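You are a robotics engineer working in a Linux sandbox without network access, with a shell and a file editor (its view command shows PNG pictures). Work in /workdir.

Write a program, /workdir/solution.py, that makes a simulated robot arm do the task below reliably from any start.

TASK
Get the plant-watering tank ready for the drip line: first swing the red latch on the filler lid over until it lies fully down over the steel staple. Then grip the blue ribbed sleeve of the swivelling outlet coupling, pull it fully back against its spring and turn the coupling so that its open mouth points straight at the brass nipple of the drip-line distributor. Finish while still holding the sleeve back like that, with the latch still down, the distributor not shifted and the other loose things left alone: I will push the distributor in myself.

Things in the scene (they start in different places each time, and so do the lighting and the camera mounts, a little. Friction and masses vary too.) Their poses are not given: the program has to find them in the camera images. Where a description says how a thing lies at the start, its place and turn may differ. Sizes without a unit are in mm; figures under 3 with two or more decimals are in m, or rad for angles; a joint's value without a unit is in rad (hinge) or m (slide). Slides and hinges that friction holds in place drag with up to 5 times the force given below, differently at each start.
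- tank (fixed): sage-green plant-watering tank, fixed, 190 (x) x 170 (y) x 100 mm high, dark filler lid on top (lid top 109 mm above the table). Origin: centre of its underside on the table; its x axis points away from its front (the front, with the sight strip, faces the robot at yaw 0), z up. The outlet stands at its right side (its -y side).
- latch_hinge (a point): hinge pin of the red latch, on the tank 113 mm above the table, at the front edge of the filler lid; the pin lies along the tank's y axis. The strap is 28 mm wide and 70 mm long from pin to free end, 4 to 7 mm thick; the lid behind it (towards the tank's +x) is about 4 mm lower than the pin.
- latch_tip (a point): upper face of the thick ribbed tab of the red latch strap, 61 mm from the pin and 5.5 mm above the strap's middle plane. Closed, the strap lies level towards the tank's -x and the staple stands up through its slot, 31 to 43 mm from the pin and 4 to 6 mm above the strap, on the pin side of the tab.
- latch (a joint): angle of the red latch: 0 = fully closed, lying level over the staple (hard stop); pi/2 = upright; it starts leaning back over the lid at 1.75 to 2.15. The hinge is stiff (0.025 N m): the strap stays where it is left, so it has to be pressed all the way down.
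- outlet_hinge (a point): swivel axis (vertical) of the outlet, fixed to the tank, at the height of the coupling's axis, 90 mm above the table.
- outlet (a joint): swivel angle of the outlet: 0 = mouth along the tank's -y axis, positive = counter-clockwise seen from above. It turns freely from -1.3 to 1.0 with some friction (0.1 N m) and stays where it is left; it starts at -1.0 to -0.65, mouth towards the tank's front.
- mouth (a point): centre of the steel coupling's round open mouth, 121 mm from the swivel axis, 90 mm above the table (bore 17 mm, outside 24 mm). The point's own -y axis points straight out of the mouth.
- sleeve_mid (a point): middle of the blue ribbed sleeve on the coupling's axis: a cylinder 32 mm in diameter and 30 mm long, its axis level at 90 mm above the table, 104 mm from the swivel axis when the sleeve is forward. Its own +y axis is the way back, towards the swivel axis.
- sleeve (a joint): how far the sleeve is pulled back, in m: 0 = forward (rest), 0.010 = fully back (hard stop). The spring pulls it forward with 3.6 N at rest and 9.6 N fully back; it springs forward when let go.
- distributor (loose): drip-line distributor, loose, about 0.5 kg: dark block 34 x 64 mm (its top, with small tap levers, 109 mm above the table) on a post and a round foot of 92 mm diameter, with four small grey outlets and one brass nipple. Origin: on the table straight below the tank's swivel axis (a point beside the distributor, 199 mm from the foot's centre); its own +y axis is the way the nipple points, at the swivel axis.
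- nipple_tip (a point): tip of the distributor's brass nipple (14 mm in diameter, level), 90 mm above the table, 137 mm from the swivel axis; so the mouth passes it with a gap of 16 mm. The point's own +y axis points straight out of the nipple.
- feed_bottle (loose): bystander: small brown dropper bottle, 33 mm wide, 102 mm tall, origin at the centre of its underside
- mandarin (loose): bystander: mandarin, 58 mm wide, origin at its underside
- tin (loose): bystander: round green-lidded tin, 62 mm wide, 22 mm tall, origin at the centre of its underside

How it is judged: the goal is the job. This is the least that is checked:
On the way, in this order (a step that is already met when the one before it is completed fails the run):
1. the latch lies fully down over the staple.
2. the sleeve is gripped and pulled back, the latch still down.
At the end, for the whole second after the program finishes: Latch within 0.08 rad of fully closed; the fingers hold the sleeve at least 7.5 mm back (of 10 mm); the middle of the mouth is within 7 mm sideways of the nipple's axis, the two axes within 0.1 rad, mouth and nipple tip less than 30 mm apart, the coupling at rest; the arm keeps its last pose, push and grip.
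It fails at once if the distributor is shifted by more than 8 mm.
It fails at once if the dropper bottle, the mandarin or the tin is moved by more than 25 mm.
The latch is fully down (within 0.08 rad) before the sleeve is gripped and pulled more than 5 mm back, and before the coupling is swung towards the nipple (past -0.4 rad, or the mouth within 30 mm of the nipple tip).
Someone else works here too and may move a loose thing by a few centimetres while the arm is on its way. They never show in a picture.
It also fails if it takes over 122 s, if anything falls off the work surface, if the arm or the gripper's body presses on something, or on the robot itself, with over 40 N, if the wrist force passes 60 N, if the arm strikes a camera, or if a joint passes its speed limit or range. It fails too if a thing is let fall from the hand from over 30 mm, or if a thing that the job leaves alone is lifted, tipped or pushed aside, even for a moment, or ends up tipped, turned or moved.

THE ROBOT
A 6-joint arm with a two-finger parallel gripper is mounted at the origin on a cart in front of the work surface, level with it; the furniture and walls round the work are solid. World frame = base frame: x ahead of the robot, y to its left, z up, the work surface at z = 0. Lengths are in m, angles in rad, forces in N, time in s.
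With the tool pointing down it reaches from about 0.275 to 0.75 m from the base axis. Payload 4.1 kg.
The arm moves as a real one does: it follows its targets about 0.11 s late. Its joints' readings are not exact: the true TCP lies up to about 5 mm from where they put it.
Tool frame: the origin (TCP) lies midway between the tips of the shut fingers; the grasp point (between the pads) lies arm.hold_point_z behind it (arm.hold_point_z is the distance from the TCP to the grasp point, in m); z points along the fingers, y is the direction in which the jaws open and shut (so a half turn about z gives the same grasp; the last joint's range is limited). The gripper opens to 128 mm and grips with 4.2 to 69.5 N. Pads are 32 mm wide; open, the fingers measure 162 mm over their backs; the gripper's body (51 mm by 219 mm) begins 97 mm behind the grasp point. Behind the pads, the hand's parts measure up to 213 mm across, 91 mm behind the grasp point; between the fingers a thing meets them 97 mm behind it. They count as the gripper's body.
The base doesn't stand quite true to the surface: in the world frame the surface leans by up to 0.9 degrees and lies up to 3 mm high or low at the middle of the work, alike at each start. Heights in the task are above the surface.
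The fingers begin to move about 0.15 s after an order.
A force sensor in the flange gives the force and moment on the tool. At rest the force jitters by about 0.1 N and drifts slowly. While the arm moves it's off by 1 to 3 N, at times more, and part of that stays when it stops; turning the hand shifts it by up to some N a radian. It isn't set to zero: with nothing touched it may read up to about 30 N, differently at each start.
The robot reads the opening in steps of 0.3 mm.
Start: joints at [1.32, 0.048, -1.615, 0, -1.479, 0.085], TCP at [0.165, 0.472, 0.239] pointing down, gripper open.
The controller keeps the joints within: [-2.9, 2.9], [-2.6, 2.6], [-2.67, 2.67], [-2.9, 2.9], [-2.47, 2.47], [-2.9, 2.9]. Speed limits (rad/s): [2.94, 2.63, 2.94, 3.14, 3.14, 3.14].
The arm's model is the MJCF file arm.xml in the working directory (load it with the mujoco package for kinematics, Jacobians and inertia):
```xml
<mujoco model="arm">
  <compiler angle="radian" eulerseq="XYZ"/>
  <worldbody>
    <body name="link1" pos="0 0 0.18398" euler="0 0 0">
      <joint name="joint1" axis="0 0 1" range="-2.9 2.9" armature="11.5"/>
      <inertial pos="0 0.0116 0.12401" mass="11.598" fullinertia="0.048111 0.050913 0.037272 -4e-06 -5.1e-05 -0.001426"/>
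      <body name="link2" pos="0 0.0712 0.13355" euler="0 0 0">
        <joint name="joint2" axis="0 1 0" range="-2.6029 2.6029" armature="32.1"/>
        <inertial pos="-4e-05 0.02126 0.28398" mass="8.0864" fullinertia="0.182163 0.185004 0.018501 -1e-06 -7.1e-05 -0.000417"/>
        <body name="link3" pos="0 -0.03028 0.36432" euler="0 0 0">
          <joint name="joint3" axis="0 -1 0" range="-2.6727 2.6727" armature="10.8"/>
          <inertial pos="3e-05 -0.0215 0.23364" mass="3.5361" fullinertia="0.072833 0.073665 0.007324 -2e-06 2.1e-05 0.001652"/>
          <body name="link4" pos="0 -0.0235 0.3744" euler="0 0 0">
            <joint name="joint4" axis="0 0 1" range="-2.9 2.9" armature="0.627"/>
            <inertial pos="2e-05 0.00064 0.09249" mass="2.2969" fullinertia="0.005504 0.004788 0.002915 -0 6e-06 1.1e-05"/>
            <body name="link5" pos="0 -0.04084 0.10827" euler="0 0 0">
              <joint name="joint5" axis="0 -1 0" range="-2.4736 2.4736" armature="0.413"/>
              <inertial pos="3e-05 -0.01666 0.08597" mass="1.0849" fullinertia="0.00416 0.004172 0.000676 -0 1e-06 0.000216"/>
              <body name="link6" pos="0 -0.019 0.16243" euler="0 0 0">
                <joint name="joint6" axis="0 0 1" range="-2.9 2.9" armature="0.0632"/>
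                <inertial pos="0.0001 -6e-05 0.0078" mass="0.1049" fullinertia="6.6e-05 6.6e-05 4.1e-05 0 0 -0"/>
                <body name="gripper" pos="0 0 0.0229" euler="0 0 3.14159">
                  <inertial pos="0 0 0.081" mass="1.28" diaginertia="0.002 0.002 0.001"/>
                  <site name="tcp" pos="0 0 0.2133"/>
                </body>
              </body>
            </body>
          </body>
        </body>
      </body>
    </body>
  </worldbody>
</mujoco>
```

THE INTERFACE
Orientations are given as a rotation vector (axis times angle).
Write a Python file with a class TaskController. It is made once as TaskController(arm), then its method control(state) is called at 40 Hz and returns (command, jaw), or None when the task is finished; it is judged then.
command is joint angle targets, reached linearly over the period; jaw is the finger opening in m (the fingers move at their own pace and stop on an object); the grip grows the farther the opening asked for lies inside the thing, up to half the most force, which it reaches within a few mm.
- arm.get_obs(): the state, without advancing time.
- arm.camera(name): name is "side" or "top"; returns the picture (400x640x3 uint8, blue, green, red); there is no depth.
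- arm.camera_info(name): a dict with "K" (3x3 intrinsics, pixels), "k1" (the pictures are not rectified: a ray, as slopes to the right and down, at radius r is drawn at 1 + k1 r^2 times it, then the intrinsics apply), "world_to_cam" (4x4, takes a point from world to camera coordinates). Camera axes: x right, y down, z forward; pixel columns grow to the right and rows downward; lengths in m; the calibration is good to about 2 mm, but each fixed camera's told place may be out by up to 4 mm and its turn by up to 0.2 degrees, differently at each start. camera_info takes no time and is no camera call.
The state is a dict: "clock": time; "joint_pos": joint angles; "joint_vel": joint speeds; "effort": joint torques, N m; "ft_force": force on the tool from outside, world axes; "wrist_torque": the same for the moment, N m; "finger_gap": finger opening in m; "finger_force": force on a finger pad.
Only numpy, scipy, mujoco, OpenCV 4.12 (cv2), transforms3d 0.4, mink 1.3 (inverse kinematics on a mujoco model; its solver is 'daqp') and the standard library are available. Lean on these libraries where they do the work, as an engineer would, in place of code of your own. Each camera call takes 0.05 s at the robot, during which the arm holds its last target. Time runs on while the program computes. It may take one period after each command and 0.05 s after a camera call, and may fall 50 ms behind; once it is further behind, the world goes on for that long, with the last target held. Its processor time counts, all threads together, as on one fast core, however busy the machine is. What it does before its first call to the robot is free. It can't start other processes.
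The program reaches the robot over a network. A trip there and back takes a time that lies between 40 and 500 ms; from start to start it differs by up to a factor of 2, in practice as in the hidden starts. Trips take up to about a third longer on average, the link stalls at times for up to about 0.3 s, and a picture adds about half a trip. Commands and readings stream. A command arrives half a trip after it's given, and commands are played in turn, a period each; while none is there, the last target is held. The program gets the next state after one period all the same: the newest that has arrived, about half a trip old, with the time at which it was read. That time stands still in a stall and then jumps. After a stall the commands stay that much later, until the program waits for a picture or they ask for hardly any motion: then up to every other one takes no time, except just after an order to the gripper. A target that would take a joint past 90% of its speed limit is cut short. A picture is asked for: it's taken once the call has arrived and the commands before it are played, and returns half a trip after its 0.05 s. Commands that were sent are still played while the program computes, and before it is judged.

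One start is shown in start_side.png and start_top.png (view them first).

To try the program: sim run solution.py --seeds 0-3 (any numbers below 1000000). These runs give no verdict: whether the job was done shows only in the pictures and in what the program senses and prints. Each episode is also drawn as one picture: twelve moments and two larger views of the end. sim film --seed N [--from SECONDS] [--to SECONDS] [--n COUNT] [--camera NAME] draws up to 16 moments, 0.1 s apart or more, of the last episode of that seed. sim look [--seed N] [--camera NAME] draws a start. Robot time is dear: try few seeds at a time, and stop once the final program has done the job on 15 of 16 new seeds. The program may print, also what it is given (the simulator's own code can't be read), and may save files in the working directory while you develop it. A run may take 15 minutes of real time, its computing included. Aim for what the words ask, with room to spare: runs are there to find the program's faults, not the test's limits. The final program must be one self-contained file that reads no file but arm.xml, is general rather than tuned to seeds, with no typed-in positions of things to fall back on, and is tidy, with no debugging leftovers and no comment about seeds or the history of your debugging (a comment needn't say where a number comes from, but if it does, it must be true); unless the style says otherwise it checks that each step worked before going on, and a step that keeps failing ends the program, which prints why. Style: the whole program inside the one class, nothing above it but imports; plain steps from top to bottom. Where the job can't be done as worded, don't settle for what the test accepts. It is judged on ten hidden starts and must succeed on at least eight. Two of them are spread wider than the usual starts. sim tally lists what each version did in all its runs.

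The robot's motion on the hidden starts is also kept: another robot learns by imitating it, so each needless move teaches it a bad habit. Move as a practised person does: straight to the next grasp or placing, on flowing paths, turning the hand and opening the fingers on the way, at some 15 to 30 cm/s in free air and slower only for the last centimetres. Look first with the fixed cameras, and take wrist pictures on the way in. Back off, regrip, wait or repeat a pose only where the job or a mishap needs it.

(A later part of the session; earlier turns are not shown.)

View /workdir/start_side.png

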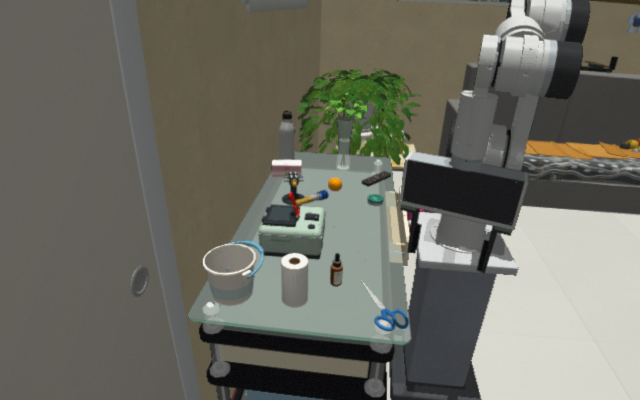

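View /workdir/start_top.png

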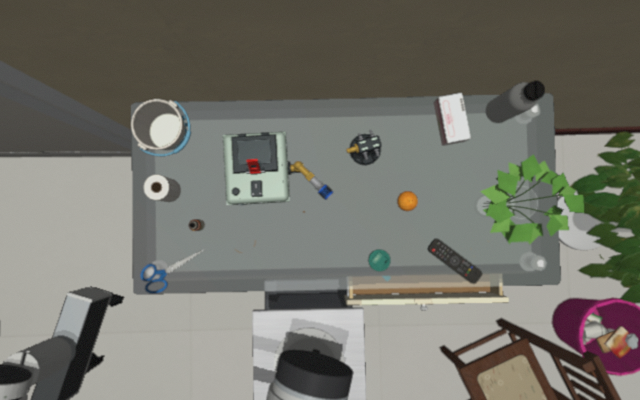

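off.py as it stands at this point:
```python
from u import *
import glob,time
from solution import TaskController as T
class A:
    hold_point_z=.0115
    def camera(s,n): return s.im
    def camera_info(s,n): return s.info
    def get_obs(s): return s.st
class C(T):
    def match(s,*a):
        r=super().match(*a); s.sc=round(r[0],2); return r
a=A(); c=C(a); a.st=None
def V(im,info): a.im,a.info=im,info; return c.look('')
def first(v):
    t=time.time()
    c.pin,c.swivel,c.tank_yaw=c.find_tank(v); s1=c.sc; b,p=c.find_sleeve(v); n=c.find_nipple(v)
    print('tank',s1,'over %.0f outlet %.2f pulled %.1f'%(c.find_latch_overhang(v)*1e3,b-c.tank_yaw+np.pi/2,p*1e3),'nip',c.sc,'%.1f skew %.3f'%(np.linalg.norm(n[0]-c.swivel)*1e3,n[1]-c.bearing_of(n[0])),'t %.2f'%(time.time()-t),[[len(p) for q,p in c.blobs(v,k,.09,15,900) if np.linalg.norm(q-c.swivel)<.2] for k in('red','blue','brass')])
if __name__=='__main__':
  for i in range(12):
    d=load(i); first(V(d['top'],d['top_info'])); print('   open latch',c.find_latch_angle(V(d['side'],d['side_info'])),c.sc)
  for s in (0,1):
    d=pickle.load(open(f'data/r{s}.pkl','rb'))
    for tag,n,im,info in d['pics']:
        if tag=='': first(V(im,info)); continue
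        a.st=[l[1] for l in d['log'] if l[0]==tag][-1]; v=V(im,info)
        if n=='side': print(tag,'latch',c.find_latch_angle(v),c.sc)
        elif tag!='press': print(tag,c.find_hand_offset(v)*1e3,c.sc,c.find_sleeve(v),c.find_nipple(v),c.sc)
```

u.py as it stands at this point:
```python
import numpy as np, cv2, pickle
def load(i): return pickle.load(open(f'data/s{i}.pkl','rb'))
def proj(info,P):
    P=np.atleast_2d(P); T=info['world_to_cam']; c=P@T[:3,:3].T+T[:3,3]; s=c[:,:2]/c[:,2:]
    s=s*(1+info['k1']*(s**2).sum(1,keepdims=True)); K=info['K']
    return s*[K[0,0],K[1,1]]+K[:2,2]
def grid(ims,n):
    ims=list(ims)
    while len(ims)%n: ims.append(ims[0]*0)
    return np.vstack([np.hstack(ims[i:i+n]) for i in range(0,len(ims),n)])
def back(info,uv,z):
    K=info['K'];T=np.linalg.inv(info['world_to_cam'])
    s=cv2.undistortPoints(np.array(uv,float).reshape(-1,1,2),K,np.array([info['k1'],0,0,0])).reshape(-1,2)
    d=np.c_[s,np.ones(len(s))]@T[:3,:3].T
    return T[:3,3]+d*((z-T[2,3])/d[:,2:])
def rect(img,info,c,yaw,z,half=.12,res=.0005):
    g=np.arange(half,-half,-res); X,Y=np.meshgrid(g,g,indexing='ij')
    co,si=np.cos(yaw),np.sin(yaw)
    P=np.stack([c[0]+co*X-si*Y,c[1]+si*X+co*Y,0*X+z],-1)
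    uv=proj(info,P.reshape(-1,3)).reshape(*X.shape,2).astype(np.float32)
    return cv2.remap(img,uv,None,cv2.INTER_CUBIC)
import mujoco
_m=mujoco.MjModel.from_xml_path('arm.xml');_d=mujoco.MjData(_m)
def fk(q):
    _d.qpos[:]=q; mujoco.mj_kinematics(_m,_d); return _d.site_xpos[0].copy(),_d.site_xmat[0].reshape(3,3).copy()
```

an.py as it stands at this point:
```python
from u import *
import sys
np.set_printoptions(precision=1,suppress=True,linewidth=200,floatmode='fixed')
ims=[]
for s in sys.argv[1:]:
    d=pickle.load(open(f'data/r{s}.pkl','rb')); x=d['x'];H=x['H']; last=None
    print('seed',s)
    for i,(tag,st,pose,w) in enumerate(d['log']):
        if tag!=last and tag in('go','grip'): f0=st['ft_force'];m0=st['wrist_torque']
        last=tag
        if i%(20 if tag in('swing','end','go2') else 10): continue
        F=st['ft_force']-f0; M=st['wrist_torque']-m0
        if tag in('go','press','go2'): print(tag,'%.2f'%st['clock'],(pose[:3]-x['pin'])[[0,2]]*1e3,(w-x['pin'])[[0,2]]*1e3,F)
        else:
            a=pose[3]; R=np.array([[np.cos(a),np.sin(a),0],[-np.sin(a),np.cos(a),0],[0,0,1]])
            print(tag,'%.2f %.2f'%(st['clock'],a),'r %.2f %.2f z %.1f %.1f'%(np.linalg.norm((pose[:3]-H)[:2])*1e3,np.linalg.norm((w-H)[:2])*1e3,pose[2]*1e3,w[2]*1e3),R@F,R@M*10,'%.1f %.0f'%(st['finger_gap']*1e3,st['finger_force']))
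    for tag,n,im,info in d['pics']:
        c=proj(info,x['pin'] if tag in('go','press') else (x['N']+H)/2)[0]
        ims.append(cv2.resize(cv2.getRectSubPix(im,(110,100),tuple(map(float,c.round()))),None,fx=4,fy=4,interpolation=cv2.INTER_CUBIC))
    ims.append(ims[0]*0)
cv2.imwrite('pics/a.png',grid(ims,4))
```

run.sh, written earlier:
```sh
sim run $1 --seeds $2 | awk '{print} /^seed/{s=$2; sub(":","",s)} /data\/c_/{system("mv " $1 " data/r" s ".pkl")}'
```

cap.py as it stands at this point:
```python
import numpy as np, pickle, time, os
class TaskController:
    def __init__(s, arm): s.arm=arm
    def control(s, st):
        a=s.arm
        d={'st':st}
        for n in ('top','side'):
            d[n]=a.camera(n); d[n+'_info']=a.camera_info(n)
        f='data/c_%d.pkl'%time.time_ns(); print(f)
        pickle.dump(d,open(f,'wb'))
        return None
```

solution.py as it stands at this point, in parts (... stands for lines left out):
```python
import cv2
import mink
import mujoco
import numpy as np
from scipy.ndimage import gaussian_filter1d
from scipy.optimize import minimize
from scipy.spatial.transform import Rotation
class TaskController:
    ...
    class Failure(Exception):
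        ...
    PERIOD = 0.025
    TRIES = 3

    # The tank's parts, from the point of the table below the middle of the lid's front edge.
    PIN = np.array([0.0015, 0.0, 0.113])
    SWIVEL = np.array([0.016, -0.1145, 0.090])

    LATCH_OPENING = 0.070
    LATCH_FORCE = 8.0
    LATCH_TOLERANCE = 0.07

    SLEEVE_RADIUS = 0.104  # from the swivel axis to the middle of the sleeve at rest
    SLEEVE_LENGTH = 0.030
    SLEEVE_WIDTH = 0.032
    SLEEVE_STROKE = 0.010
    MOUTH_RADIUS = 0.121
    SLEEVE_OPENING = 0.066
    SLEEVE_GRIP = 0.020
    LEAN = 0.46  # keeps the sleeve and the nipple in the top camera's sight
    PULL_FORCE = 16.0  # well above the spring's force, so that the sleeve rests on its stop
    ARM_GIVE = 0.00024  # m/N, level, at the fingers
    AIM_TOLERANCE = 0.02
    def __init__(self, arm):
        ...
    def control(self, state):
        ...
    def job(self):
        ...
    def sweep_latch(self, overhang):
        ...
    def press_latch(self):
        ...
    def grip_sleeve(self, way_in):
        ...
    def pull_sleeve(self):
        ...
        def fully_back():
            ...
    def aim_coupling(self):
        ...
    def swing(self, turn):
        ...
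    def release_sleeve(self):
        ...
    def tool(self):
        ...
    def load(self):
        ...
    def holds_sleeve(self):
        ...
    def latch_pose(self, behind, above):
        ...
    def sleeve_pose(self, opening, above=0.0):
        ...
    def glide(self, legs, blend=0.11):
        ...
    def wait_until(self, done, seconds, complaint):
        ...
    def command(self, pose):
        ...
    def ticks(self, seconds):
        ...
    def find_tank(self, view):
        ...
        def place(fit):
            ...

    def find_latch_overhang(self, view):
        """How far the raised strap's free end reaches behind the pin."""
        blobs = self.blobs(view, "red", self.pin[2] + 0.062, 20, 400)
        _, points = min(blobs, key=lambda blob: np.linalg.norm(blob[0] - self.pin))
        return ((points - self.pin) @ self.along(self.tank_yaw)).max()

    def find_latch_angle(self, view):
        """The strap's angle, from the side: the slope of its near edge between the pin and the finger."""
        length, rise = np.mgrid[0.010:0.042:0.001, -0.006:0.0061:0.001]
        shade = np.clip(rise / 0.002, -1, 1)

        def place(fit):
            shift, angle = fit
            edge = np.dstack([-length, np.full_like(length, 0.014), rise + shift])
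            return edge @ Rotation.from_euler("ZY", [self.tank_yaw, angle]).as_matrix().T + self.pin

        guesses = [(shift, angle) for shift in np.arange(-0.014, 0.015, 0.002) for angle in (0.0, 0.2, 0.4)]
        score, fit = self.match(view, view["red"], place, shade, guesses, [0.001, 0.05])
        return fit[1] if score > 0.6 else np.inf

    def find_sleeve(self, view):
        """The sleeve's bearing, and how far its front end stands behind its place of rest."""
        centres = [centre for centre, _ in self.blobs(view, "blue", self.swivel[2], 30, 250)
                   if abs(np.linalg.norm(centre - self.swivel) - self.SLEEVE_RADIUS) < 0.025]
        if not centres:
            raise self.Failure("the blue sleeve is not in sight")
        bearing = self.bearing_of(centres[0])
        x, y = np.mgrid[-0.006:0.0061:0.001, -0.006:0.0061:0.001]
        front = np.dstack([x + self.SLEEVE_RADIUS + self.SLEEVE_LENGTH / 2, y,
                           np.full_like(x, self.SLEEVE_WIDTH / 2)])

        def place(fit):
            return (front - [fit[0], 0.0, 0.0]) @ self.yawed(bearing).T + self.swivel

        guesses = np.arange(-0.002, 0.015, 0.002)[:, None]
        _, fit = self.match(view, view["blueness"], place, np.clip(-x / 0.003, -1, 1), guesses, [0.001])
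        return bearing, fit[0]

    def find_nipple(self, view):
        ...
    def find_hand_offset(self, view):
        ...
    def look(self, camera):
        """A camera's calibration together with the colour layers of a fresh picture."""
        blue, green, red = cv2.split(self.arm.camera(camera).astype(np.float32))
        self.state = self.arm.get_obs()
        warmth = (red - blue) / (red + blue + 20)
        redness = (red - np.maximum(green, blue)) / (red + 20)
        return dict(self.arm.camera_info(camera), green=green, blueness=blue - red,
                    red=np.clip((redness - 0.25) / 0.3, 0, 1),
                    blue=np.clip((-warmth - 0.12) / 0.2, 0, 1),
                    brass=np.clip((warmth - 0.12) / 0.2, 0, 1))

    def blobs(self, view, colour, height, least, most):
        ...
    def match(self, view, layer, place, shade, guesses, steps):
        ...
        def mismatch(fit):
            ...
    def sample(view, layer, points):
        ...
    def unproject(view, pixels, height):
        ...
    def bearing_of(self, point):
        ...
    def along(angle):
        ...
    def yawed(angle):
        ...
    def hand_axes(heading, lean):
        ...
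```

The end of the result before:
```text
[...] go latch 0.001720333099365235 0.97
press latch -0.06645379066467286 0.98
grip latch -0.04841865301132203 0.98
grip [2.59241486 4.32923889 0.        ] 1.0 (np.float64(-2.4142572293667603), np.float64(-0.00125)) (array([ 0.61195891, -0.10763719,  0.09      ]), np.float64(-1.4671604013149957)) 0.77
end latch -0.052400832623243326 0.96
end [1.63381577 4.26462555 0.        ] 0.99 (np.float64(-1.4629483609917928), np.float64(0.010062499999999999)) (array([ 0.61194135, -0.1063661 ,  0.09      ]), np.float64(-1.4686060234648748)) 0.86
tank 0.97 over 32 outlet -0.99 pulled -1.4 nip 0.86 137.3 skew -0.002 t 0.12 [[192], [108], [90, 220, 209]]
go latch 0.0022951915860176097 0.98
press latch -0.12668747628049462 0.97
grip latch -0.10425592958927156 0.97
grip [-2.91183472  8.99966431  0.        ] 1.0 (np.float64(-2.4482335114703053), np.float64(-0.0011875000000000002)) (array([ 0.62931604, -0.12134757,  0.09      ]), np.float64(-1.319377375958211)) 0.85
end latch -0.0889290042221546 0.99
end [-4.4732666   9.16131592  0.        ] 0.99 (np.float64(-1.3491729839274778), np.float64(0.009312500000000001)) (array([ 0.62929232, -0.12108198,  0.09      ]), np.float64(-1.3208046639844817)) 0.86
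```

```bash
cd /workdir; cat > m4.py <<'E'
from off import *
import sys
np.set_printoptions(precision=1,suppress=True,linewidth=200,floatmode='fixed')
ims=[]
for s in sys.argv[1:]:
    d=pickle.load(open(f'data/r{s}.pkl','rb'))
    for k,(tag,n,im,info) in enumerate(d['pics']):
        if k==0: first(V(im,info)); continue
        if n!='side': continue
        v=V(im,info); z,x=np.mgrid[.03:-.03:-.00025,.015:-.085:-.00025]
        P=np.dstack([x,0*x,z])@c.yawed(c.tank_yaw).T+c.pin
        I=c.sample(v,im,P); ims.append(I); I=I.astype(float); w=np.clip(I[...,2]-I[...,1]-10,0,None)
        cz=(w*z).sum(0)/(w.sum(0)+1e-6); print(tag,cz.reshape(-1,20).mean(1)*1e3,[round(np.polyfit(-x[0][m],cz[m],1)[0],3) for m in((x[0]<-.003)&(x[0]>-.045),(x[0]<-.003)&(x[0]>-.064))])
cv2.imwrite('pics/a.png',grid(ims,4))
E
python m4.py 0 1
```

View /workdir/pics/a.png

```text
tank 0.96 over 31 outlet -0.68 pulled -1.2 nip 0.86 136.9 skew 0.008 t 0.11 [[184], [110], [194, 84, 221]]
go [ 0.0 -3.9 -6.6 -5.7 -3.9 -3.3 -3.4 -3.0 -2.5 -2.3 -2.5 -2.7 -2.6 -3.6 -4.5 -4.0 -1.2  4.4  9.7  0.6] [np.float64(0.049), np.float64(0.0)]
press [  0.0  -6.1  -6.6  -5.8  -4.0  -3.3  -4.2  -4.6  -4.7  -5.0  -6.6  -7.8  -7.7  -8.3 -10.4 -10.0  -7.7  -2.1   4.3   0.3] [np.float64(-0.091), np.float64(-0.12)]
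grip [ 0.0 -5.7 -5.8 -4.2 -3.0 -2.4 -2.2 -2.2 -2.1 -2.2 -3.9 -5.5 -5.0 -2.5 -2.1 -2.5 -2.3  0.6  5.3  0.0] [np.float64(-0.045), np.float64(-0.01)]
end [ 0.0 -5.5 -6.2 -4.0 -2.9 -2.7 -2.5 -2.9 -3.0 -3.3 -5.5 -8.0 -7.3 -4.0 -3.6 -3.5 -3.3 -0.2  4.8  0.3] [np.float64(-0.111), np.float64(-0.046)]
tank 0.97 over 32 outlet -0.99 pulled -1.4 nip 0.86 137.3 skew -0.002 t 0.12 [[192], [108], [90, 220, 209]]
go [ 0.0  6.0 10.1  9.8  8.6  9.4  9.9  9.8  9.6 10.5 10.6 11.5 12.0 12.9 11.3  6.1  4.4  0.0  0.0  0.0] [np.float64(0.063), np.float64(0.028)]
press [ 0.0  6.1 10.1  9.7  7.9  8.0  8.4  8.4  8.0  5.7  3.2  6.2  7.5  8.3  7.1  2.0  1.3  0.0  0.0  0.0] [np.float64(-0.104), np.float64(-0.056)]
grip [0.0 3.8 8.8 8.7 7.5 7.6 8.3 8.1 7.4 6.2 4.4 4.7 6.4 7.4 6.8 6.5 6.7 2.2 0.0 0.0] [np.float64(-0.095), np.float64(-0.032)]
end [0.0 3.7 8.8 8.8 7.5 7.4 7.6 7.4 7.0 4.7 2.2 4.1 6.8 8.8 7.8 8.2 8.7 5.6 0.0 0.0] [np.float64(-0.135), np.float64(-0.004)]
```

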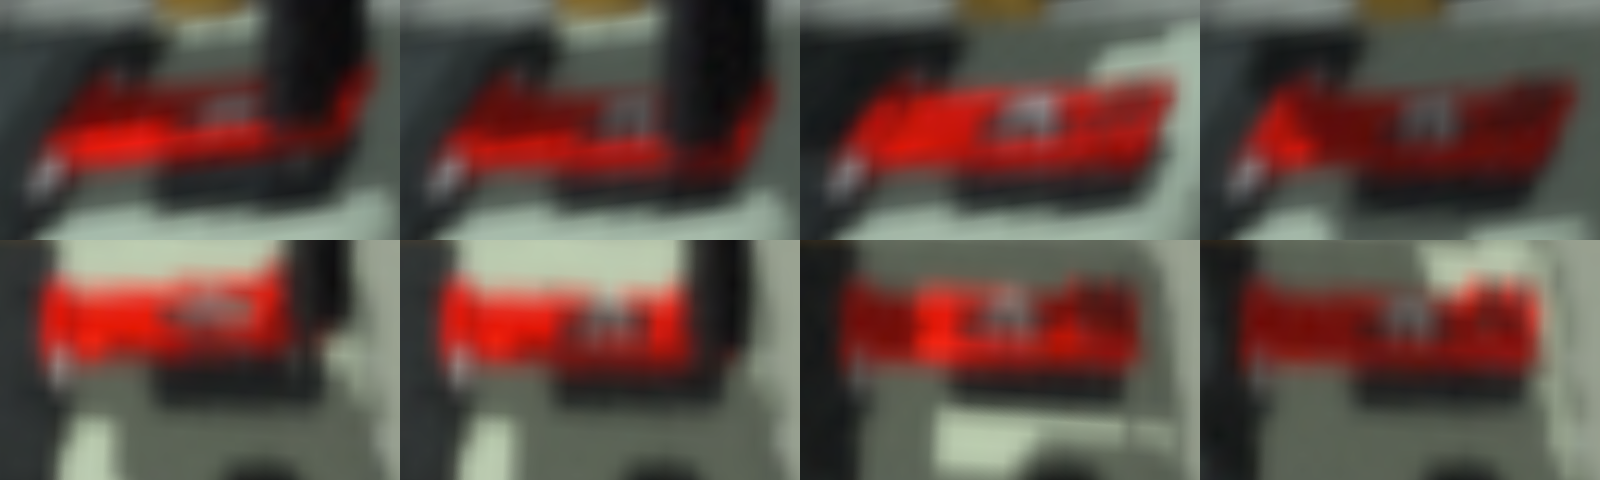

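```bash
cd /workdir; cat > m4.py <<'E'
from off import *
import sys
from scipy.stats import theilslopes
from scipy.ndimage import gaussian_filter1d
np.set_printoptions(precision=1,suppress=True,linewidth=200,floatmode='fixed')
for s in sys.argv[1:]:
    d=pickle.load(open(f'data/r{s}.pkl','rb'))
    for k,(tag,n,im,info) in enumerate(d['pics']):
        if k==0: first(V(im,info)); continue
        if n!='side': continue
        v=V(im,info); x,z=np.mgrid[0:.070:.001,-.02:.03:.00025]
        P=np.dstack([-x,0*x+.014,z])@c.yawed(c.tank_yaw).T+c.pin
        I=c.sample(v,im.astype(np.float32),P); w=I[...,2]-I[...,1]
        e=z[0][(w>.4*w.max(1,keepdims=True)).argmax(1)]
        print(tag,e.reshape(-1,5).mean(1)*1e3,['%.3f'%np.polyfit(x[a:b,0],e[a:b],1)[0] for a,b in((12,45),(12,58))])
E
python m4.py 0 1
```

```text
tank 0.96 over 31 outlet -0.68 pulled -1.2 nip 0.86 136.9 skew 0.008 t 0.12 [[184], [110], [194, 84, 221]]
go [-2.9 -3.5 -3.6 -3.0 -2.6 -2.0 -1.9 -1.8 -1.4 -1.2 -1.0 -0.8 -0.4  0.4] ['0.067', '0.059']
press [-2.9 -3.6 -4.2 -3.6 -3.5 -3.7 -4.5 -4.8 -4.5 -4.5 -4.7 -5.1 -6.5 -6.3] ['-0.038', '-0.030']
grip [-2.8 -3.1 -4.0 -3.2 -3.0 -3.2 -3.7 -4.5 -4.4 -4.2 -4.2 -4.1 -3.4 -3.6] ['-0.042', '-0.030']
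end [-2.9 -3.1 -4.0 -3.5 -3.2 -3.5 -4.5 -5.4 -5.6 -5.4 -5.1 -4.7 -4.7 -4.8] ['-0.085', '-0.053']
tank 0.97 over 32 outlet -0.99 pulled -1.4 nip 0.86 137.3 skew -0.002 t 0.13 [[192], [108], [90, 220, 209]]
go [ 9.1  7.5  8.6  9.5  9.2  7.9  7.8  8.3  9.3 10.2 10.5 10.2  9.9 12.8] ['-0.020', '0.035']
press [9.1 7.5 7.3 8.2 7.8 5.4 4.4 4.7 4.9 5.7 6.6 5.4 4.8 6.8] ['-0.138', '-0.051']
grip [6.9 6.5 6.6 6.8 6.4 5.8 5.7 5.4 5.4 6.0 6.3 5.7 5.3 6.2] ['-0.058', '-0.019']
end [6.9 6.5 6.4 6.4 5.7 5.2 5.2 5.0 5.0 5.3 5.6 5.5 5.3 7.3] ['-0.057', '-0.022']
```

```bash
cd /workdir; python - <<'E'
s=open('solution.py').read()
a=s.index('    def find_latch_angle'); b=s.index('    def find_sleeve')
s=s[:a]+'''    def find_latch_angle(self, view):
        """The slope of the strap's near edge as seen from the side; infinite if it is far from level."""
        length, rise = np.mgrid[0.012:0.056:0.001, -0.020:0.025:0.00025]
        plane = np.dstack([-length, np.full_like(length, 0.014), rise]) @ self.yawed(self.tank_yaw).T + self.pin
        redness = self.sample(view, view["redness"], plane)
        peak = redness.max(axis=1)
        edge = rise[0, (redness > 0.4 * peak[:, None]).argmax(axis=1)]
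        seen = peak > 25
        return np.polyfit(length[seen, 0], edge[seen], 1)[0] if seen.mean() > 0.7 else np.inf

'''+s[b:]
s=s.replace('''        redness = (red - np.maximum(green, blue)) / (red + 20)
        return dict(self.arm.camera_info(camera), green=green, blueness=blue - red,
                    red=np.clip((redness - 0.25) / 0.3, 0, 1),''','''        red_share = (red - np.maximum(green, blue)) / (red + 20)
        return dict(self.arm.camera_info(camera),
                    green=green, blueness=blue - red, redness=red - (green + blue) / 2,
                    red=np.clip((red_share - 0.35) / 0.2, 0, 1),''')
s=s.replace('LATCH_TOLERANCE = 0.07','LATCH_TOLERANCE = 0.06')
open('solution.py','w').write(s)
E
python off.py | grep -v "^grip \[\|^end \["
cat > wrap.txt <<'E'


import pickle, time as _t
_Base = TaskController
class TaskController(_Base):
    def __init__(s, arm):
        super().__init__(arm); s.log=[]; s.pics=[]; s.tag=''; s.after=None
        class P:
            hold_point_z=arm.hold_point_z; get_obs=staticmethod(arm.get_obs); camera_info=staticmethod(arm.camera_info)
            @staticmethod
            def camera(n):
                im=arm.camera(n); s.pics.append((s.tag,n,im,arm.camera_info(n))); return im
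        s.arm=P
        for name in 'sweep_latch press_latch grip_sleeve pull_sleeve swing release_sleeve'.split():
            def w(*a,f=getattr(s,name),name=name):
                s.tag=name; return f(*a)
            setattr(s,name,w)
    def find_hand_offset(s,v):
        o=super().find_hand_offset(v); print('offset',(o*1e3).round(1)); return o
    def control(s,st):
        if s.after is None:
            c=super().control(st)
            if c is None: s.after=0; s.tag='after'; print('finished at',st['clock'])
        if s.after is not None:
            s.state=st; s.after+=1; c=s.command(s.pose)
            if s.after>45:
                s.look('side'); s.look('top')
                f='data/c_%d.pkl'%_t.time_ns(); print(f)
                pickle.dump(dict(log=s.log,pics=s.pics,pivot=s.pivot,f0=s.free_force),open(f,'wb')); return None
        s.log.append((s.tag,s.state,s.pose.copy())); return c
E
cat solution.py wrap.txt > dev.py; bash run.sh dev.py 1-4
```

```text
tank 0.96 over 31 outlet -0.68 pulled -1.1 nip 0.86 136.9 skew 0.006 t 0.09 [[170], [110], [194, 84, 221]]
   open latch inf 0.86
tank 0.97 over 31 outlet -0.99 pulled -1.5 nip 0.86 137.3 skew -0.001 t 0.08 [[178], [108], [90, 220, 209]]
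   open latch inf 0.86
tank 0.95 over 24 outlet -0.78 pulled -0.7 nip 0.9 136.7 skew -0.002 t 0.09 [[121], [104], [141, 202, 77]]
   open latch inf 0.9
tank 0.94 over 35 outlet -0.96 pulled -1.4 nip 0.84 137.5 skew 0.016 t 0.09 [[164], [106], [197, 76, 197]]
   open latch inf 0.84
tank 0.96 over 39 outlet -0.81 pulled -0.6 nip 0.86 136.6 skew 0.016 t 0.09 [[185], [113], [216, 208, 80]]
   open latch inf 0.86
tank 0.96 over 19 outlet -0.65 pulled -0.4 nip 0.88 136.7 skew -0.001 t 0.10 [[113], [105], [129, 211, 80]]
   open latch inf 0.88
tank 0.95 over 34 outlet -0.94 pulled -1.1 nip 0.9 136.9 skew -0.008 t 0.09 [[135], [99], [179, 192, 62]]
   open latch inf 0.9
tank 0.96 over 37 outlet -0.83 pulled -1.6 nip 0.9 137.0 skew -0.002 t 0.09 [[191], [118], [89, 223, 218]]
   open latch inf 0.9
tank 0.95 over 20 outlet -0.83 pulled -1.3 nip 0.88 137.5 skew 0.008 t 0.10 [[122], [103], [83, 211, 150]]
   open latch inf 0.88
tank 0.93 over 18 outlet -0.83 pulled -0.5 nip 0.85 137.5 skew -0.003 t 0.09 [[87], [105], [82, 215, 111]]
   open latch inf 0.85
tank 0.97 over 28 outlet -0.66 pulled -1.8 nip 0.88 136.6 skew -0.005 t 0.09 [[125], [89], [83, 161, 204]]
   open latch inf 0.88
tank 0.95 over 41 outlet -0.78 pulled 0.6 nip 0.82 136.5 skew -0.017 t 0.09 [[172], [114], [201, 217, 82]]
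   open latch inf 0.82
tank 0.96 over 31 outlet -0.68 pulled -1.1 nip 0.86 136.9 skew 0.006 t 0.09 [[170], [110], [194, 84, 221]]
go latch 0.0622973925299506 0.86
press latch -0.027748414376321397 0.86
grip latch -0.0308668076109937 0.86
end latch -0.05718816067653277 0.77
tank 0.97 over 31 outlet -0.99 pulled -1.5 nip 0.86 137.3 skew -0.001 t 0.09 [[178], [108], [90, 220, 209]]
go latch 0.03447850599013383 0.86
press latch -0.052360817477096575 0.86
grip latch -0.015010570824524292 0.86
end latch -0.018587033121916827 0.85
seed 1: ran (39.3 s, 0.1 s of it while the program computed)
  peaks (forces smoothed over 0.04 s; joint_speed as a share of its limit): {'wrist_N': 20.74, 'joint_speed': 0.37}
  printed:
    Latch pressed, seen at -0.05 rad.
    offset [-3.   8.8  0. ]
    The sleeve did not come back to its stop.
    offset [-3.2  9.   0. ]
    The sleeve did not come back to its stop.
    offset [-3.   9.3  0. ]
    The sleeve did not come back to its stop.
    Stopped: the sleeve could not be held back.
    finished at 34.9667
    data/c_1799215402903254200.pkl
seed 2: ran (20.55 s, 0.12 s of it while the program computed)
  peaks (forces smoothed over 0.04 s; joint_speed as a share of its limit): {'wrist_N': 22.17, 'joint_speed': 0.25}
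  printed:
    Latch pressed, seen at -0.02 rad.
    offset [2.9 4.7 0. ]
    Sleeve seen 10.0 mm back, aim off by 0.009 rad.
    Ready: latch down, sleeve held back, mouth pointing at the nipple.
    finished at 15.5917
    data/c_1799215391775016153.pkl
seed 3: ran (21.44 s, 0.17 s of it while the program computed)
  peaks (forces smoothed over 0.04 s; joint_speed as a share of its limit): {'wrist_N': 22.75, 'joint_speed': 0.34}
  printed:
    Latch pressed, seen at -0.04 rad.
    offset [0.  1.4 0. ]
    Sleeve seen 9.6 mm back, aim off by 0.026 rad.
    Sleeve seen 9.8 mm back, aim off by -0.006 rad.
    Ready: latch down, sleeve held back, mouth pointing at the nipple.
    finished at 16.625
    data/c_1799215393154856441.pkl
seed 4: ran (18.15 s, 0.12 s of it while the program computed)
  peaks (forces smoothed over 0.04 s; joint_speed as a share of its limit): {'wrist_N': 21.76, 'joint_speed': 0.26}
  printed:
    Latch pressed, seen at -0.01 rad.
    offset [-4.7  5.7  0. ]
    Sleeve seen 10.4 mm back, aim off by 0.013 rad.
    Ready: latch down, sleeve held back, mouth pointing at the nipple.
    finished at 13.7917
    data/c_1799215391116048042.pkl
seed 1 drawn, picture: /workdir/pics/film_18_1.png
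seed 2 drawn, picture: /workdir/pics/film_18_2.png
seed 3 drawn, picture: /workdir/pics/film_18_3.png
seed 4 drawn, picture: /workdir/pics/film_18_4.png
4 run
```

```bash
cd /workdir; cat > an.py <<'E'
from u import *
import sys
np.set_printoptions(precision=1,suppress=True,linewidth=200,floatmode='fixed')
for s in sys.argv[1:]:
    d=pickle.load(open(f'data/r{s}.pkl','rb')); H=d['pivot']; print('seed',s); f0=d['log'][0][1]['ft_force'];m0=d['log'][0][1]['wrist_torque']; got=0
    for i,(tag,st,pose) in enumerate(d['log']):
        if tag=='release_sleeve': break
        if pose[5]<.03 and not got: got=1;f0=st['ft_force'];m0=st['wrist_torque']
        if i%8 or tag=='sweep_latch' or (tag=='grip_sleeve' and not got): continue
        w,_=fk(st['joint_pos']); F=st['ft_force']-f0; M=st['wrist_torque']-m0
        if tag=='press_latch': print(tag,'%.2f %.1f %.1f'%(st['clock'],pose[2]*1e3-113,w[2]*1e3-113),F);continue
        a=np.arctan2(*(w-H)[1::-1]); R=np.array([[np.cos(a),np.sin(a),0],[-np.sin(a),np.cos(a),0],[0,0,1]])
        print(tag[:5],'%.2f %.3f %.3f'%(st['clock'],pose[3],a),'r %.2f %.2f z %.1f %.1f'%(np.linalg.norm((pose[:3]-H)[:2])*1e3,np.linalg.norm((w-H)[:2])*1e3,pose[2]*1e3,w[2]*1e3),R@F,R@M*10,'%.1f %.0f'%(st['finger_gap']*1e3,st['finger_force']))
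E
python an.py 1 2 3
```

```text
seed 1
press_latch 4.69 14.4 23.6 [ 2.6  1.1 -0.0]
press_latch 4.90 13.6 15.8 [1.6 1.9 1.5]
press_latch 5.09 12.8 14.8 [0.4 1.4 1.7]
press_latch 5.31 12.5 14.2 [0.2 1.9 1.8]
press_latch 5.51 11.7 13.3 [0.3 1.6 1.9]
press_latch 5.69 10.9 12.6 [-0.0  1.7  1.6]
press_latch 5.89 10.5 12.3 [-0.7  1.7  1.4]
press_latch 6.09 9.7 11.3 [-0.3  2.0  1.6]
press_latch 6.29 8.9 10.7 [-1.0  2.2  2.1]
press_latch 6.50 8.7 10.5 [-2.7  1.7  5.7]
grip_ 10.12 -2.381 -2.465 r 105.19 104.83 z 79.7 79.9 [0.0 0.0 0.0] [0.0 0.0 0.0] 66.0 0
grip_ 10.31 -2.381 -2.464 r 107.42 104.96 z 79.7 79.9 [-0.2  0.1  0.1] [0.1 0.1 0.0] 66.0 0
grip_ 10.49 -2.381 -2.464 r 108.71 105.12 z 79.7 79.8 [-0.3  0.1  0.3] [0.1 0.2 0.0] 66.0 0
grip_ 10.68 -2.381 -2.463 r 108.71 105.21 z 79.7 79.8 [-0.3  0.0  0.4] [-0.1  0.3 -0.2] 64.5 0
grip_ 10.87 -2.381 -2.401 r 108.71 107.22 z 79.7 79.8 [-4.7  4.4 -0.3] [8.3 9.2 4.4] 31.0 2
pull_ 11.12 -2.381 -2.385 r 108.07 107.28 z 79.7 79.6 [-9.8 -9.2  6.7] [-18.1  11.3  -3.3] 30.5 35
pull_ 11.31 -2.381 -2.385 r 102.86 107.28 z 79.7 79.6 [-9.8 -9.3  6.5] [-18.1  11.3  -3.3] 30.5 35
pull_ 11.51 -2.381 -2.385 r 96.98 107.29 z 79.7 79.6 [-9.8 -9.1  6.5] [-18.1  11.4  -3.3] 30.5 35
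pull_ 11.70 -2.381 -2.386 r 94.88 107.14 z 79.7 79.8 [ 3.3 -2.7 -2.9] [-4.7 -4.8  3.4] 30.5 35
pull_ 11.89 -2.381 -2.385 r 94.87 103.27 z 79.7 79.8 [ 5.1 -6.9  2.7] [-13.0 -13.4  -0.7] 30.5 35
pull_ 12.11 -2.381 -2.386 r 94.87 98.24 z 79.7 79.8 [ 8.5 -6.4  4.6] [-12.4 -21.4  -0.6] 30.5 35
pull_ 12.31 -2.381 -2.386 r 94.87 97.66 z 79.7 79.8 [ 8.7 -6.1  5.5] [-11.4 -22.8  -0.1] 30.5 35
pull_ 12.51 -2.381 -2.386 r 94.87 97.65 z 79.7 79.8 [ 8.8 -6.0  5.5] [-11.5 -22.7  -0.1] 30.5 35
pull_ 12.71 -2.381 -2.386 r 94.87 97.65 z 79.7 79.8 [ 8.8 -5.9  5.9] [-11.5 -22.7  -0.1] 30.5 35
pull_ 12.85 -2.381 -2.386 r 94.87 97.66 z 79.7 79.8 [ 8.6 -6.1  5.8] [-11.5 -22.7  -0.0] 30.5 35
pull_ 13.05 -2.381 -2.386 r 94.87 97.66 z 79.7 79.8 [ 9.0 -6.1  5.7] [-11.5 -22.7  -0.0] 30.5 35
pull_ 13.31 -2.381 -2.386 r 94.87 97.66 z 79.7 79.8 [ 8.8 -5.9  5.7] [-11.5 -22.6  -0.1] 30.5 35
pull_ 13.51 -2.381 -2.386 r 94.87 97.66 z 79.7 79.8 [ 8.9 -6.2  5.9] [-11.5 -22.7  -0.1] 30.5 35
pull_ 13.69 -2.381 -2.386 r 94.87 97.66 z 79.7 79.8 [ 8.8 -6.1  5.7] [-11.4 -22.6  -0.0] 30.5 35
seed 2
press_latch 4.62 14.4 28.1 [ 2.2 -0.6  2.1]
press_latch 4.81 13.6 18.1 [2.3 0.8 0.4]
press_latch 5.01 12.8 15.0 [ 0.9 -1.1  1.3]
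press_latch 5.13 12.7 14.8 [ 0.3 -1.3  1.7]
press_latch 5.41 12.2 13.7 [-0.1 -1.0  2.3]
press_latch 5.62 11.4 12.8 [-0.2 -1.3  2.2]
press_latch 5.83 10.8 12.6 [ 0.2 -1.6  2.5]
press_latch 5.99 10.5 12.3 [-0.7 -1.4  2.6]
press_latch 6.17 9.7 11.4 [-0.7 -0.7  3.3]
press_latch 6.42 9.4 11.2 [-2.4 -1.9  8.1]
press_latch 6.61 9.3 11.1 [-3.8 -1.9  9.8]
grip_ 10.64 -2.476 -2.495 r 104.55 103.77 z 79.7 80.0 [-0.3  0.1  0.1] [-0.0 -0.0 -0.1] 66.0 0
grip_ 10.78 -2.476 -2.495 r 109.10 103.92 z 79.7 79.8 [-0.5 -0.1  0.2] [-0.1  0.0 -0.0] 66.0 0
grip_ 11.02 -2.476 -2.495 r 109.11 103.97 z 79.7 79.7 [-0.1  0.1  0.2] [-0.1  0.0 -0.1] 66.0 0
grip_ 11.18 -2.476 -2.495 r 109.11 104.04 z 79.7 79.7 [-0.5  0.3  0.4] [-0.2  0.1 -0.1] 61.4 0
pull_ 11.44 -2.476 -2.475 r 109.08 107.84 z 79.7 79.0 [-6.9 -2.6 -8.1] [-5.0 21.8 -0.9] 30.5 35
pull_ 11.61 -2.476 -2.475 r 106.21 107.83 z 79.7 78.9 [-7.9 -2.2 -7.1] [-3.4 22.2 -0.1] 30.5 35
pull_ 11.85 -2.476 -2.475 r 100.26 107.84 z 79.7 78.9 [-8.0 -1.9 -6.8] [-3.5 22.1 -0.1] 30.5 35
pull_ 12.04 -2.476 -2.475 r 95.59 107.83 z 79.7 78.9 [-7.0 -2.2 -6.0] [-4.4 19.7 -0.6] 30.5 35
pull_ 12.24 -2.476 -2.476 r 95.27 107.22 z 79.7 79.1 [  3.7   0.2 -12.3] [0.1 3.1 1.7] 30.5 35
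pull_ 12.41 -2.476 -2.477 r 95.27 102.28 z 79.7 79.1 [ 6.8 -2.6 -9.8] [-3.6 -3.9 -0.3] 30.5 35
swing 12.63 -2.476 -2.477 r 95.25 98.46 z 79.7 79.1 [ 9.9 -1.4 -8.6] [-2.8 -9.4 -0.0] 30.5 35
swing 12.82 -2.436 -2.477 r 95.12 97.76 z 79.6 79.1 [10.9 -0.7 -7.8] [ -0.6 -12.3   1.1] 30.5 35
swing 13.04 -2.346 -2.477 r 94.99 97.76 z 79.5 79.1 [10.6 -0.6 -7.8] [ -0.6 -12.3   1.1] 30.5 35
swing 13.22 -2.226 -2.477 r 94.86 97.77 z 79.4 79.1 [11.1 -0.5 -8.1] [ -0.0 -12.8   1.0] 30.5 35
swing 13.44 -2.093 -2.435 r 94.67 97.73 z 79.4 79.0 [ 9.5 -4.3 -4.7] [ -5.9 -14.8  -3.4] 30.5 35
swing 13.56 -1.969 -2.385 r 94.54 97.66 z 79.4 79.0 [ 9.4 -3.9 -5.2] [ -5.6 -14.7  -3.4] 30.5 35
swing 13.84 -1.871 -2.222 r 94.35 97.42 z 79.3 78.9 [10.0 -1.8 -5.4] [ -4.7 -14.0  -3.3] 30.5 35
swing 14.00 -1.819 -2.123 r 94.19 97.28 z 79.3 78.9 [11.1 -2.9 -6.0] [ -4.4 -14.5  -3.4] 30.5 35
swing 14.24 -1.815 -1.980 r 94.02 97.09 z 79.2 78.8 [10.1 -2.2 -7.1] [ -3.2 -13.9  -3.2] 30.5 35
swing 14.40 -1.815 -1.902 r 93.87 96.98 z 79.1 78.8 [10.9 -0.1 -8.8] [ -1.9 -14.1  -3.0] 30.5 35
swing 14.65 -1.815 -1.837 r 93.74 96.89 z 79.0 78.8 [10.9  0.5 -9.4] [ -0.6 -14.6  -2.9] 30.5 35
swing 14.84 -1.815 -1.832 r 93.64 96.88 z 78.9 78.8 [ 12.3  -0.0 -10.9] [ -1.1 -15.8  -3.0] 30.5 35
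swing 15.03 -1.815 -1.831 r 93.55 96.88 z 78.8 78.8 [ 12.3   0.1 -10.6] [ -1.1 -16.1  -2.9] 30.5 35
swing 15.23 -1.815 -1.831 r 93.47 96.87 z 78.7 78.8 [12.8 -0.1 -9.3] [ -1.1 -18.2  -2.9] 30.5 35
swing 15.43 -1.815 -1.831 r 93.39 96.88 z 78.6 78.8 [12.9 -0.1 -7.9] [ -1.0 -19.7  -2.9] 30.5 35
after 16.41 -1.815 -1.829 r 93.34 96.86 z 78.6 78.7 [13.9 -0.6 -5.1] [ -1.6 -24.4  -2.9] 30.5 35
after 16.61 -1.815 -1.829 r 93.34 96.86 z 78.6 78.7 [13.7 -0.7 -5.3] [ -1.6 -24.4  -2.8] 30.5 35
after 16.73 -1.815 -1.829 r 93.34 96.86 z 78.6 78.7 [13.9 -0.6 -5.2] [ -1.6 -24.5  -2.9] 30.5 35
after 17.02 -1.815 -1.829 r 93.34 96.86 z 78.6 78.7 [13.9 -0.4 -5.1] [ -1.5 -24.5  -2.9] 30.5 35
after 17.18 -1.815 -1.829 r 93.34 96.86 z 78.6 78.7 [14.1 -0.6 -5.3] [ -1.6 -24.4  -2.9] 30.5 35
after 17.40 -1.815 -1.829 r 93.34 96.86 z 78.6 78.7 [13.9 -0.8 -5.3] [ -1.6 -24.4  -3.0] 30.5 35
seed 3
press_latch 4.80 13.8 22.4 [-0.1  0.7 -1.5]
press_latch 5.03 13.0 15.4 [ 0.1 -0.5 -1.0]
press_latch 5.22 12.7 14.8 [-0.6 -0.2 -0.6]
press_latch 5.42 12.4 14.1 [-0.1  0.1 -0.2]
press_latch 5.61 11.6 13.2 [ 0.7  0.1 -0.2]
press_latch 5.81 10.8 12.6 [ 0.8  0.2 -0.0]
press_latch 6.00 10.7 12.5 [-0.1  0.3  0.0]
press_latch 6.20 10.0 11.7 [-0.1  0.8  0.6]
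press_latch 6.42 9.4 11.2 [-2.7  1.1  6.5]
press_latch 6.54 9.4 11.2 [-2.9  0.5  6.9]
grip_ 10.62 -2.479 -2.489 r 108.30 108.01 z 79.7 79.9 [-0.2  0.0 -0.9] [ 0.0 -0.0  0.1] 66.0 0
grip_ 10.81 -2.479 -2.489 r 109.11 108.07 z 79.7 79.9 [-0.1 -0.0 -0.5] [-0.0  0.0  0.0] 66.0 0
grip_ 11.03 -2.479 -2.489 r 109.11 108.14 z 79.7 79.9 [-0.3 -0.0 -0.5] [ 0.0  0.0 -0.0] 66.0 0
grip_ 11.19 -2.479 -2.488 r 109.11 108.19 z 79.7 79.8 [-0.7 -0.3 -0.2] [-0.0  0.0 -0.0] 61.4 0
pull_ 11.43 -2.479 -2.484 r 109.10 108.75 z 79.7 79.6 [-3.4 -5.0  0.6] [-9.7  4.9 -4.0] 30.5 35
pull_ 11.62 -2.479 -2.484 r 106.90 108.74 z 79.7 79.7 [-2.9 -5.1 -0.9] [-9.5  5.1 -3.9] 30.5 35
pull_ 11.78 -2.479 -2.484 r 101.01 108.75 z 79.7 79.7 [-2.6 -5.0 -0.8] [-9.6  5.1 -3.9] 30.5 35
pull_ 12.02 -2.479 -2.484 r 95.86 108.74 z 79.7 79.7 [-2.8 -5.0 -0.7] [-9.5  5.1 -3.9] 30.5 35
pull_ 12.18 -2.479 -2.484 r 95.27 108.59 z 79.7 79.8 [ 4.0 -4.6 -5.9] [-8.6 -2.8 -3.4] 30.5 35
pull_ 12.41 -2.479 -2.485 r 95.27 103.28 z 79.7 79.8 [ 6.8 -4.9 -0.6] [-10.4 -13.2  -4.4] 30.5 35
pull_ 12.61 -2.479 -2.485 r 95.27 99.34 z 79.7 79.8 [ 8.5 -5.3 -0.3] [ -9.9 -18.9  -3.9] 30.5 35
swing 12.81 -2.462 -2.485 r 95.20 98.69 z 79.7 79.8 [11.7 -2.7  1.9] [ -4.9 -25.3  -1.6] 30.5 35
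swing 12.94 -2.395 -2.485 r 95.12 98.69 z 79.7 79.8 [11.6 -2.6  1.8] [ -4.9 -25.3  -1.5] 30.5 35
swing 13.22 -2.287 -2.485 r 95.00 98.69 z 79.7 79.8 [11.7 -2.7  1.9] [ -4.8 -25.3  -1.5] 30.5 35
swing 13.43 -2.155 -2.470 r 94.86 98.68 z 79.7 79.8 [12.2 -4.9  2.3] [ -8.9 -24.9  -4.7] 30.5 35
swing 13.62 -2.011 -2.405 r 94.69 98.63 z 79.8 79.7 [11.8 -4.4  0.6] [ -8.8 -24.5  -4.7] 30.5 35
swing 13.82 -1.869 -2.323 r 94.53 98.53 z 79.8 79.7 [13.3 -2.7 -1.4] [ -7.8 -24.6  -4.8] 30.5 35
swing 13.98 -1.743 -2.226 r 94.37 98.47 z 79.8 79.6 [12.1 -5.5  1.1] [ -8.0 -24.8  -4.8] 30.5 35
swing 14.19 -1.646 -2.082 r 94.20 98.36 z 79.8 79.6 [12.8 -2.3 -1.9] [ -5.7 -23.9  -4.7] 30.5 35
swing 14.38 -1.593 -1.946 r 94.08 98.27 z 79.7 79.5 [13.3 -2.1 -1.9] [ -4.2 -24.5  -4.7] 30.5 35
swing 14.58 -1.587 -1.813 r 94.01 98.19 z 79.7 79.5 [15.6 -0.7 -4.5] [ -2.4 -25.1  -4.6] 30.5 35
swing 14.82 -1.587 -1.687 r 94.01 98.14 z 79.6 79.5 [17.6  0.1 -7.2] [  0.0 -26.9  -4.6] 30.5 35
swing 15.76 -1.584 -1.610 r 94.09 98.10 z 79.6 79.5 [20.0  1.2 -9.6] [  0.9 -29.1  -4.5] 30.5 35
swing 15.97 -1.571 -1.610 r 94.18 98.10 z 79.5 79.5 [19.9  1.2 -9.7] [  1.0 -29.1  -4.5] 30.5 35
swing 16.20 -1.562 -1.610 r 94.28 98.10 z 79.4 79.5 [19.9  1.1 -9.6] [  0.9 -29.2  -4.6] 30.5 35
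swing 16.34 -1.562 -1.607 r 94.35 98.10 z 79.3 79.5 [20.4  0.8 -9.8] [  0.2 -29.8  -4.6] 30.5 35
swing 16.57 -1.562 -1.591 r 94.40 98.14 z 79.2 79.4 [17.5 -0.3 -5.1] [ -1.3 -29.3  -4.5] 30.5 35
after 17.51 -1.562 -1.580 r 94.40 98.14 z 79.2 79.4 [17.3 -0.8 -5.3] [ -1.6 -28.7  -4.5] 30.5 35
after 17.73 -1.562 -1.580 r 94.40 98.14 z 79.2 79.4 [17.3 -0.7 -5.3] [ -1.6 -28.7  -4.5] 30.5 35
after 17.93 -1.562 -1.580 r 94.40 98.14 z 79.2 79.4 [17.0 -0.6 -5.2] [ -1.6 -28.7  -4.5] 30.5 35
after 18.12 -1.562 -1.580 r 94.40 98.14 z 79.2 79.4 [17.1 -1.0 -5.3] [ -1.6 -28.7  -4.6] 30.5 35
after 18.34 -1.562 -1.580 r 94.40 98.14 z 79.2 79.4 [17.2 -0.7 -5.3] [ -1.7 -28.7  -4.5] 30.5 35
```

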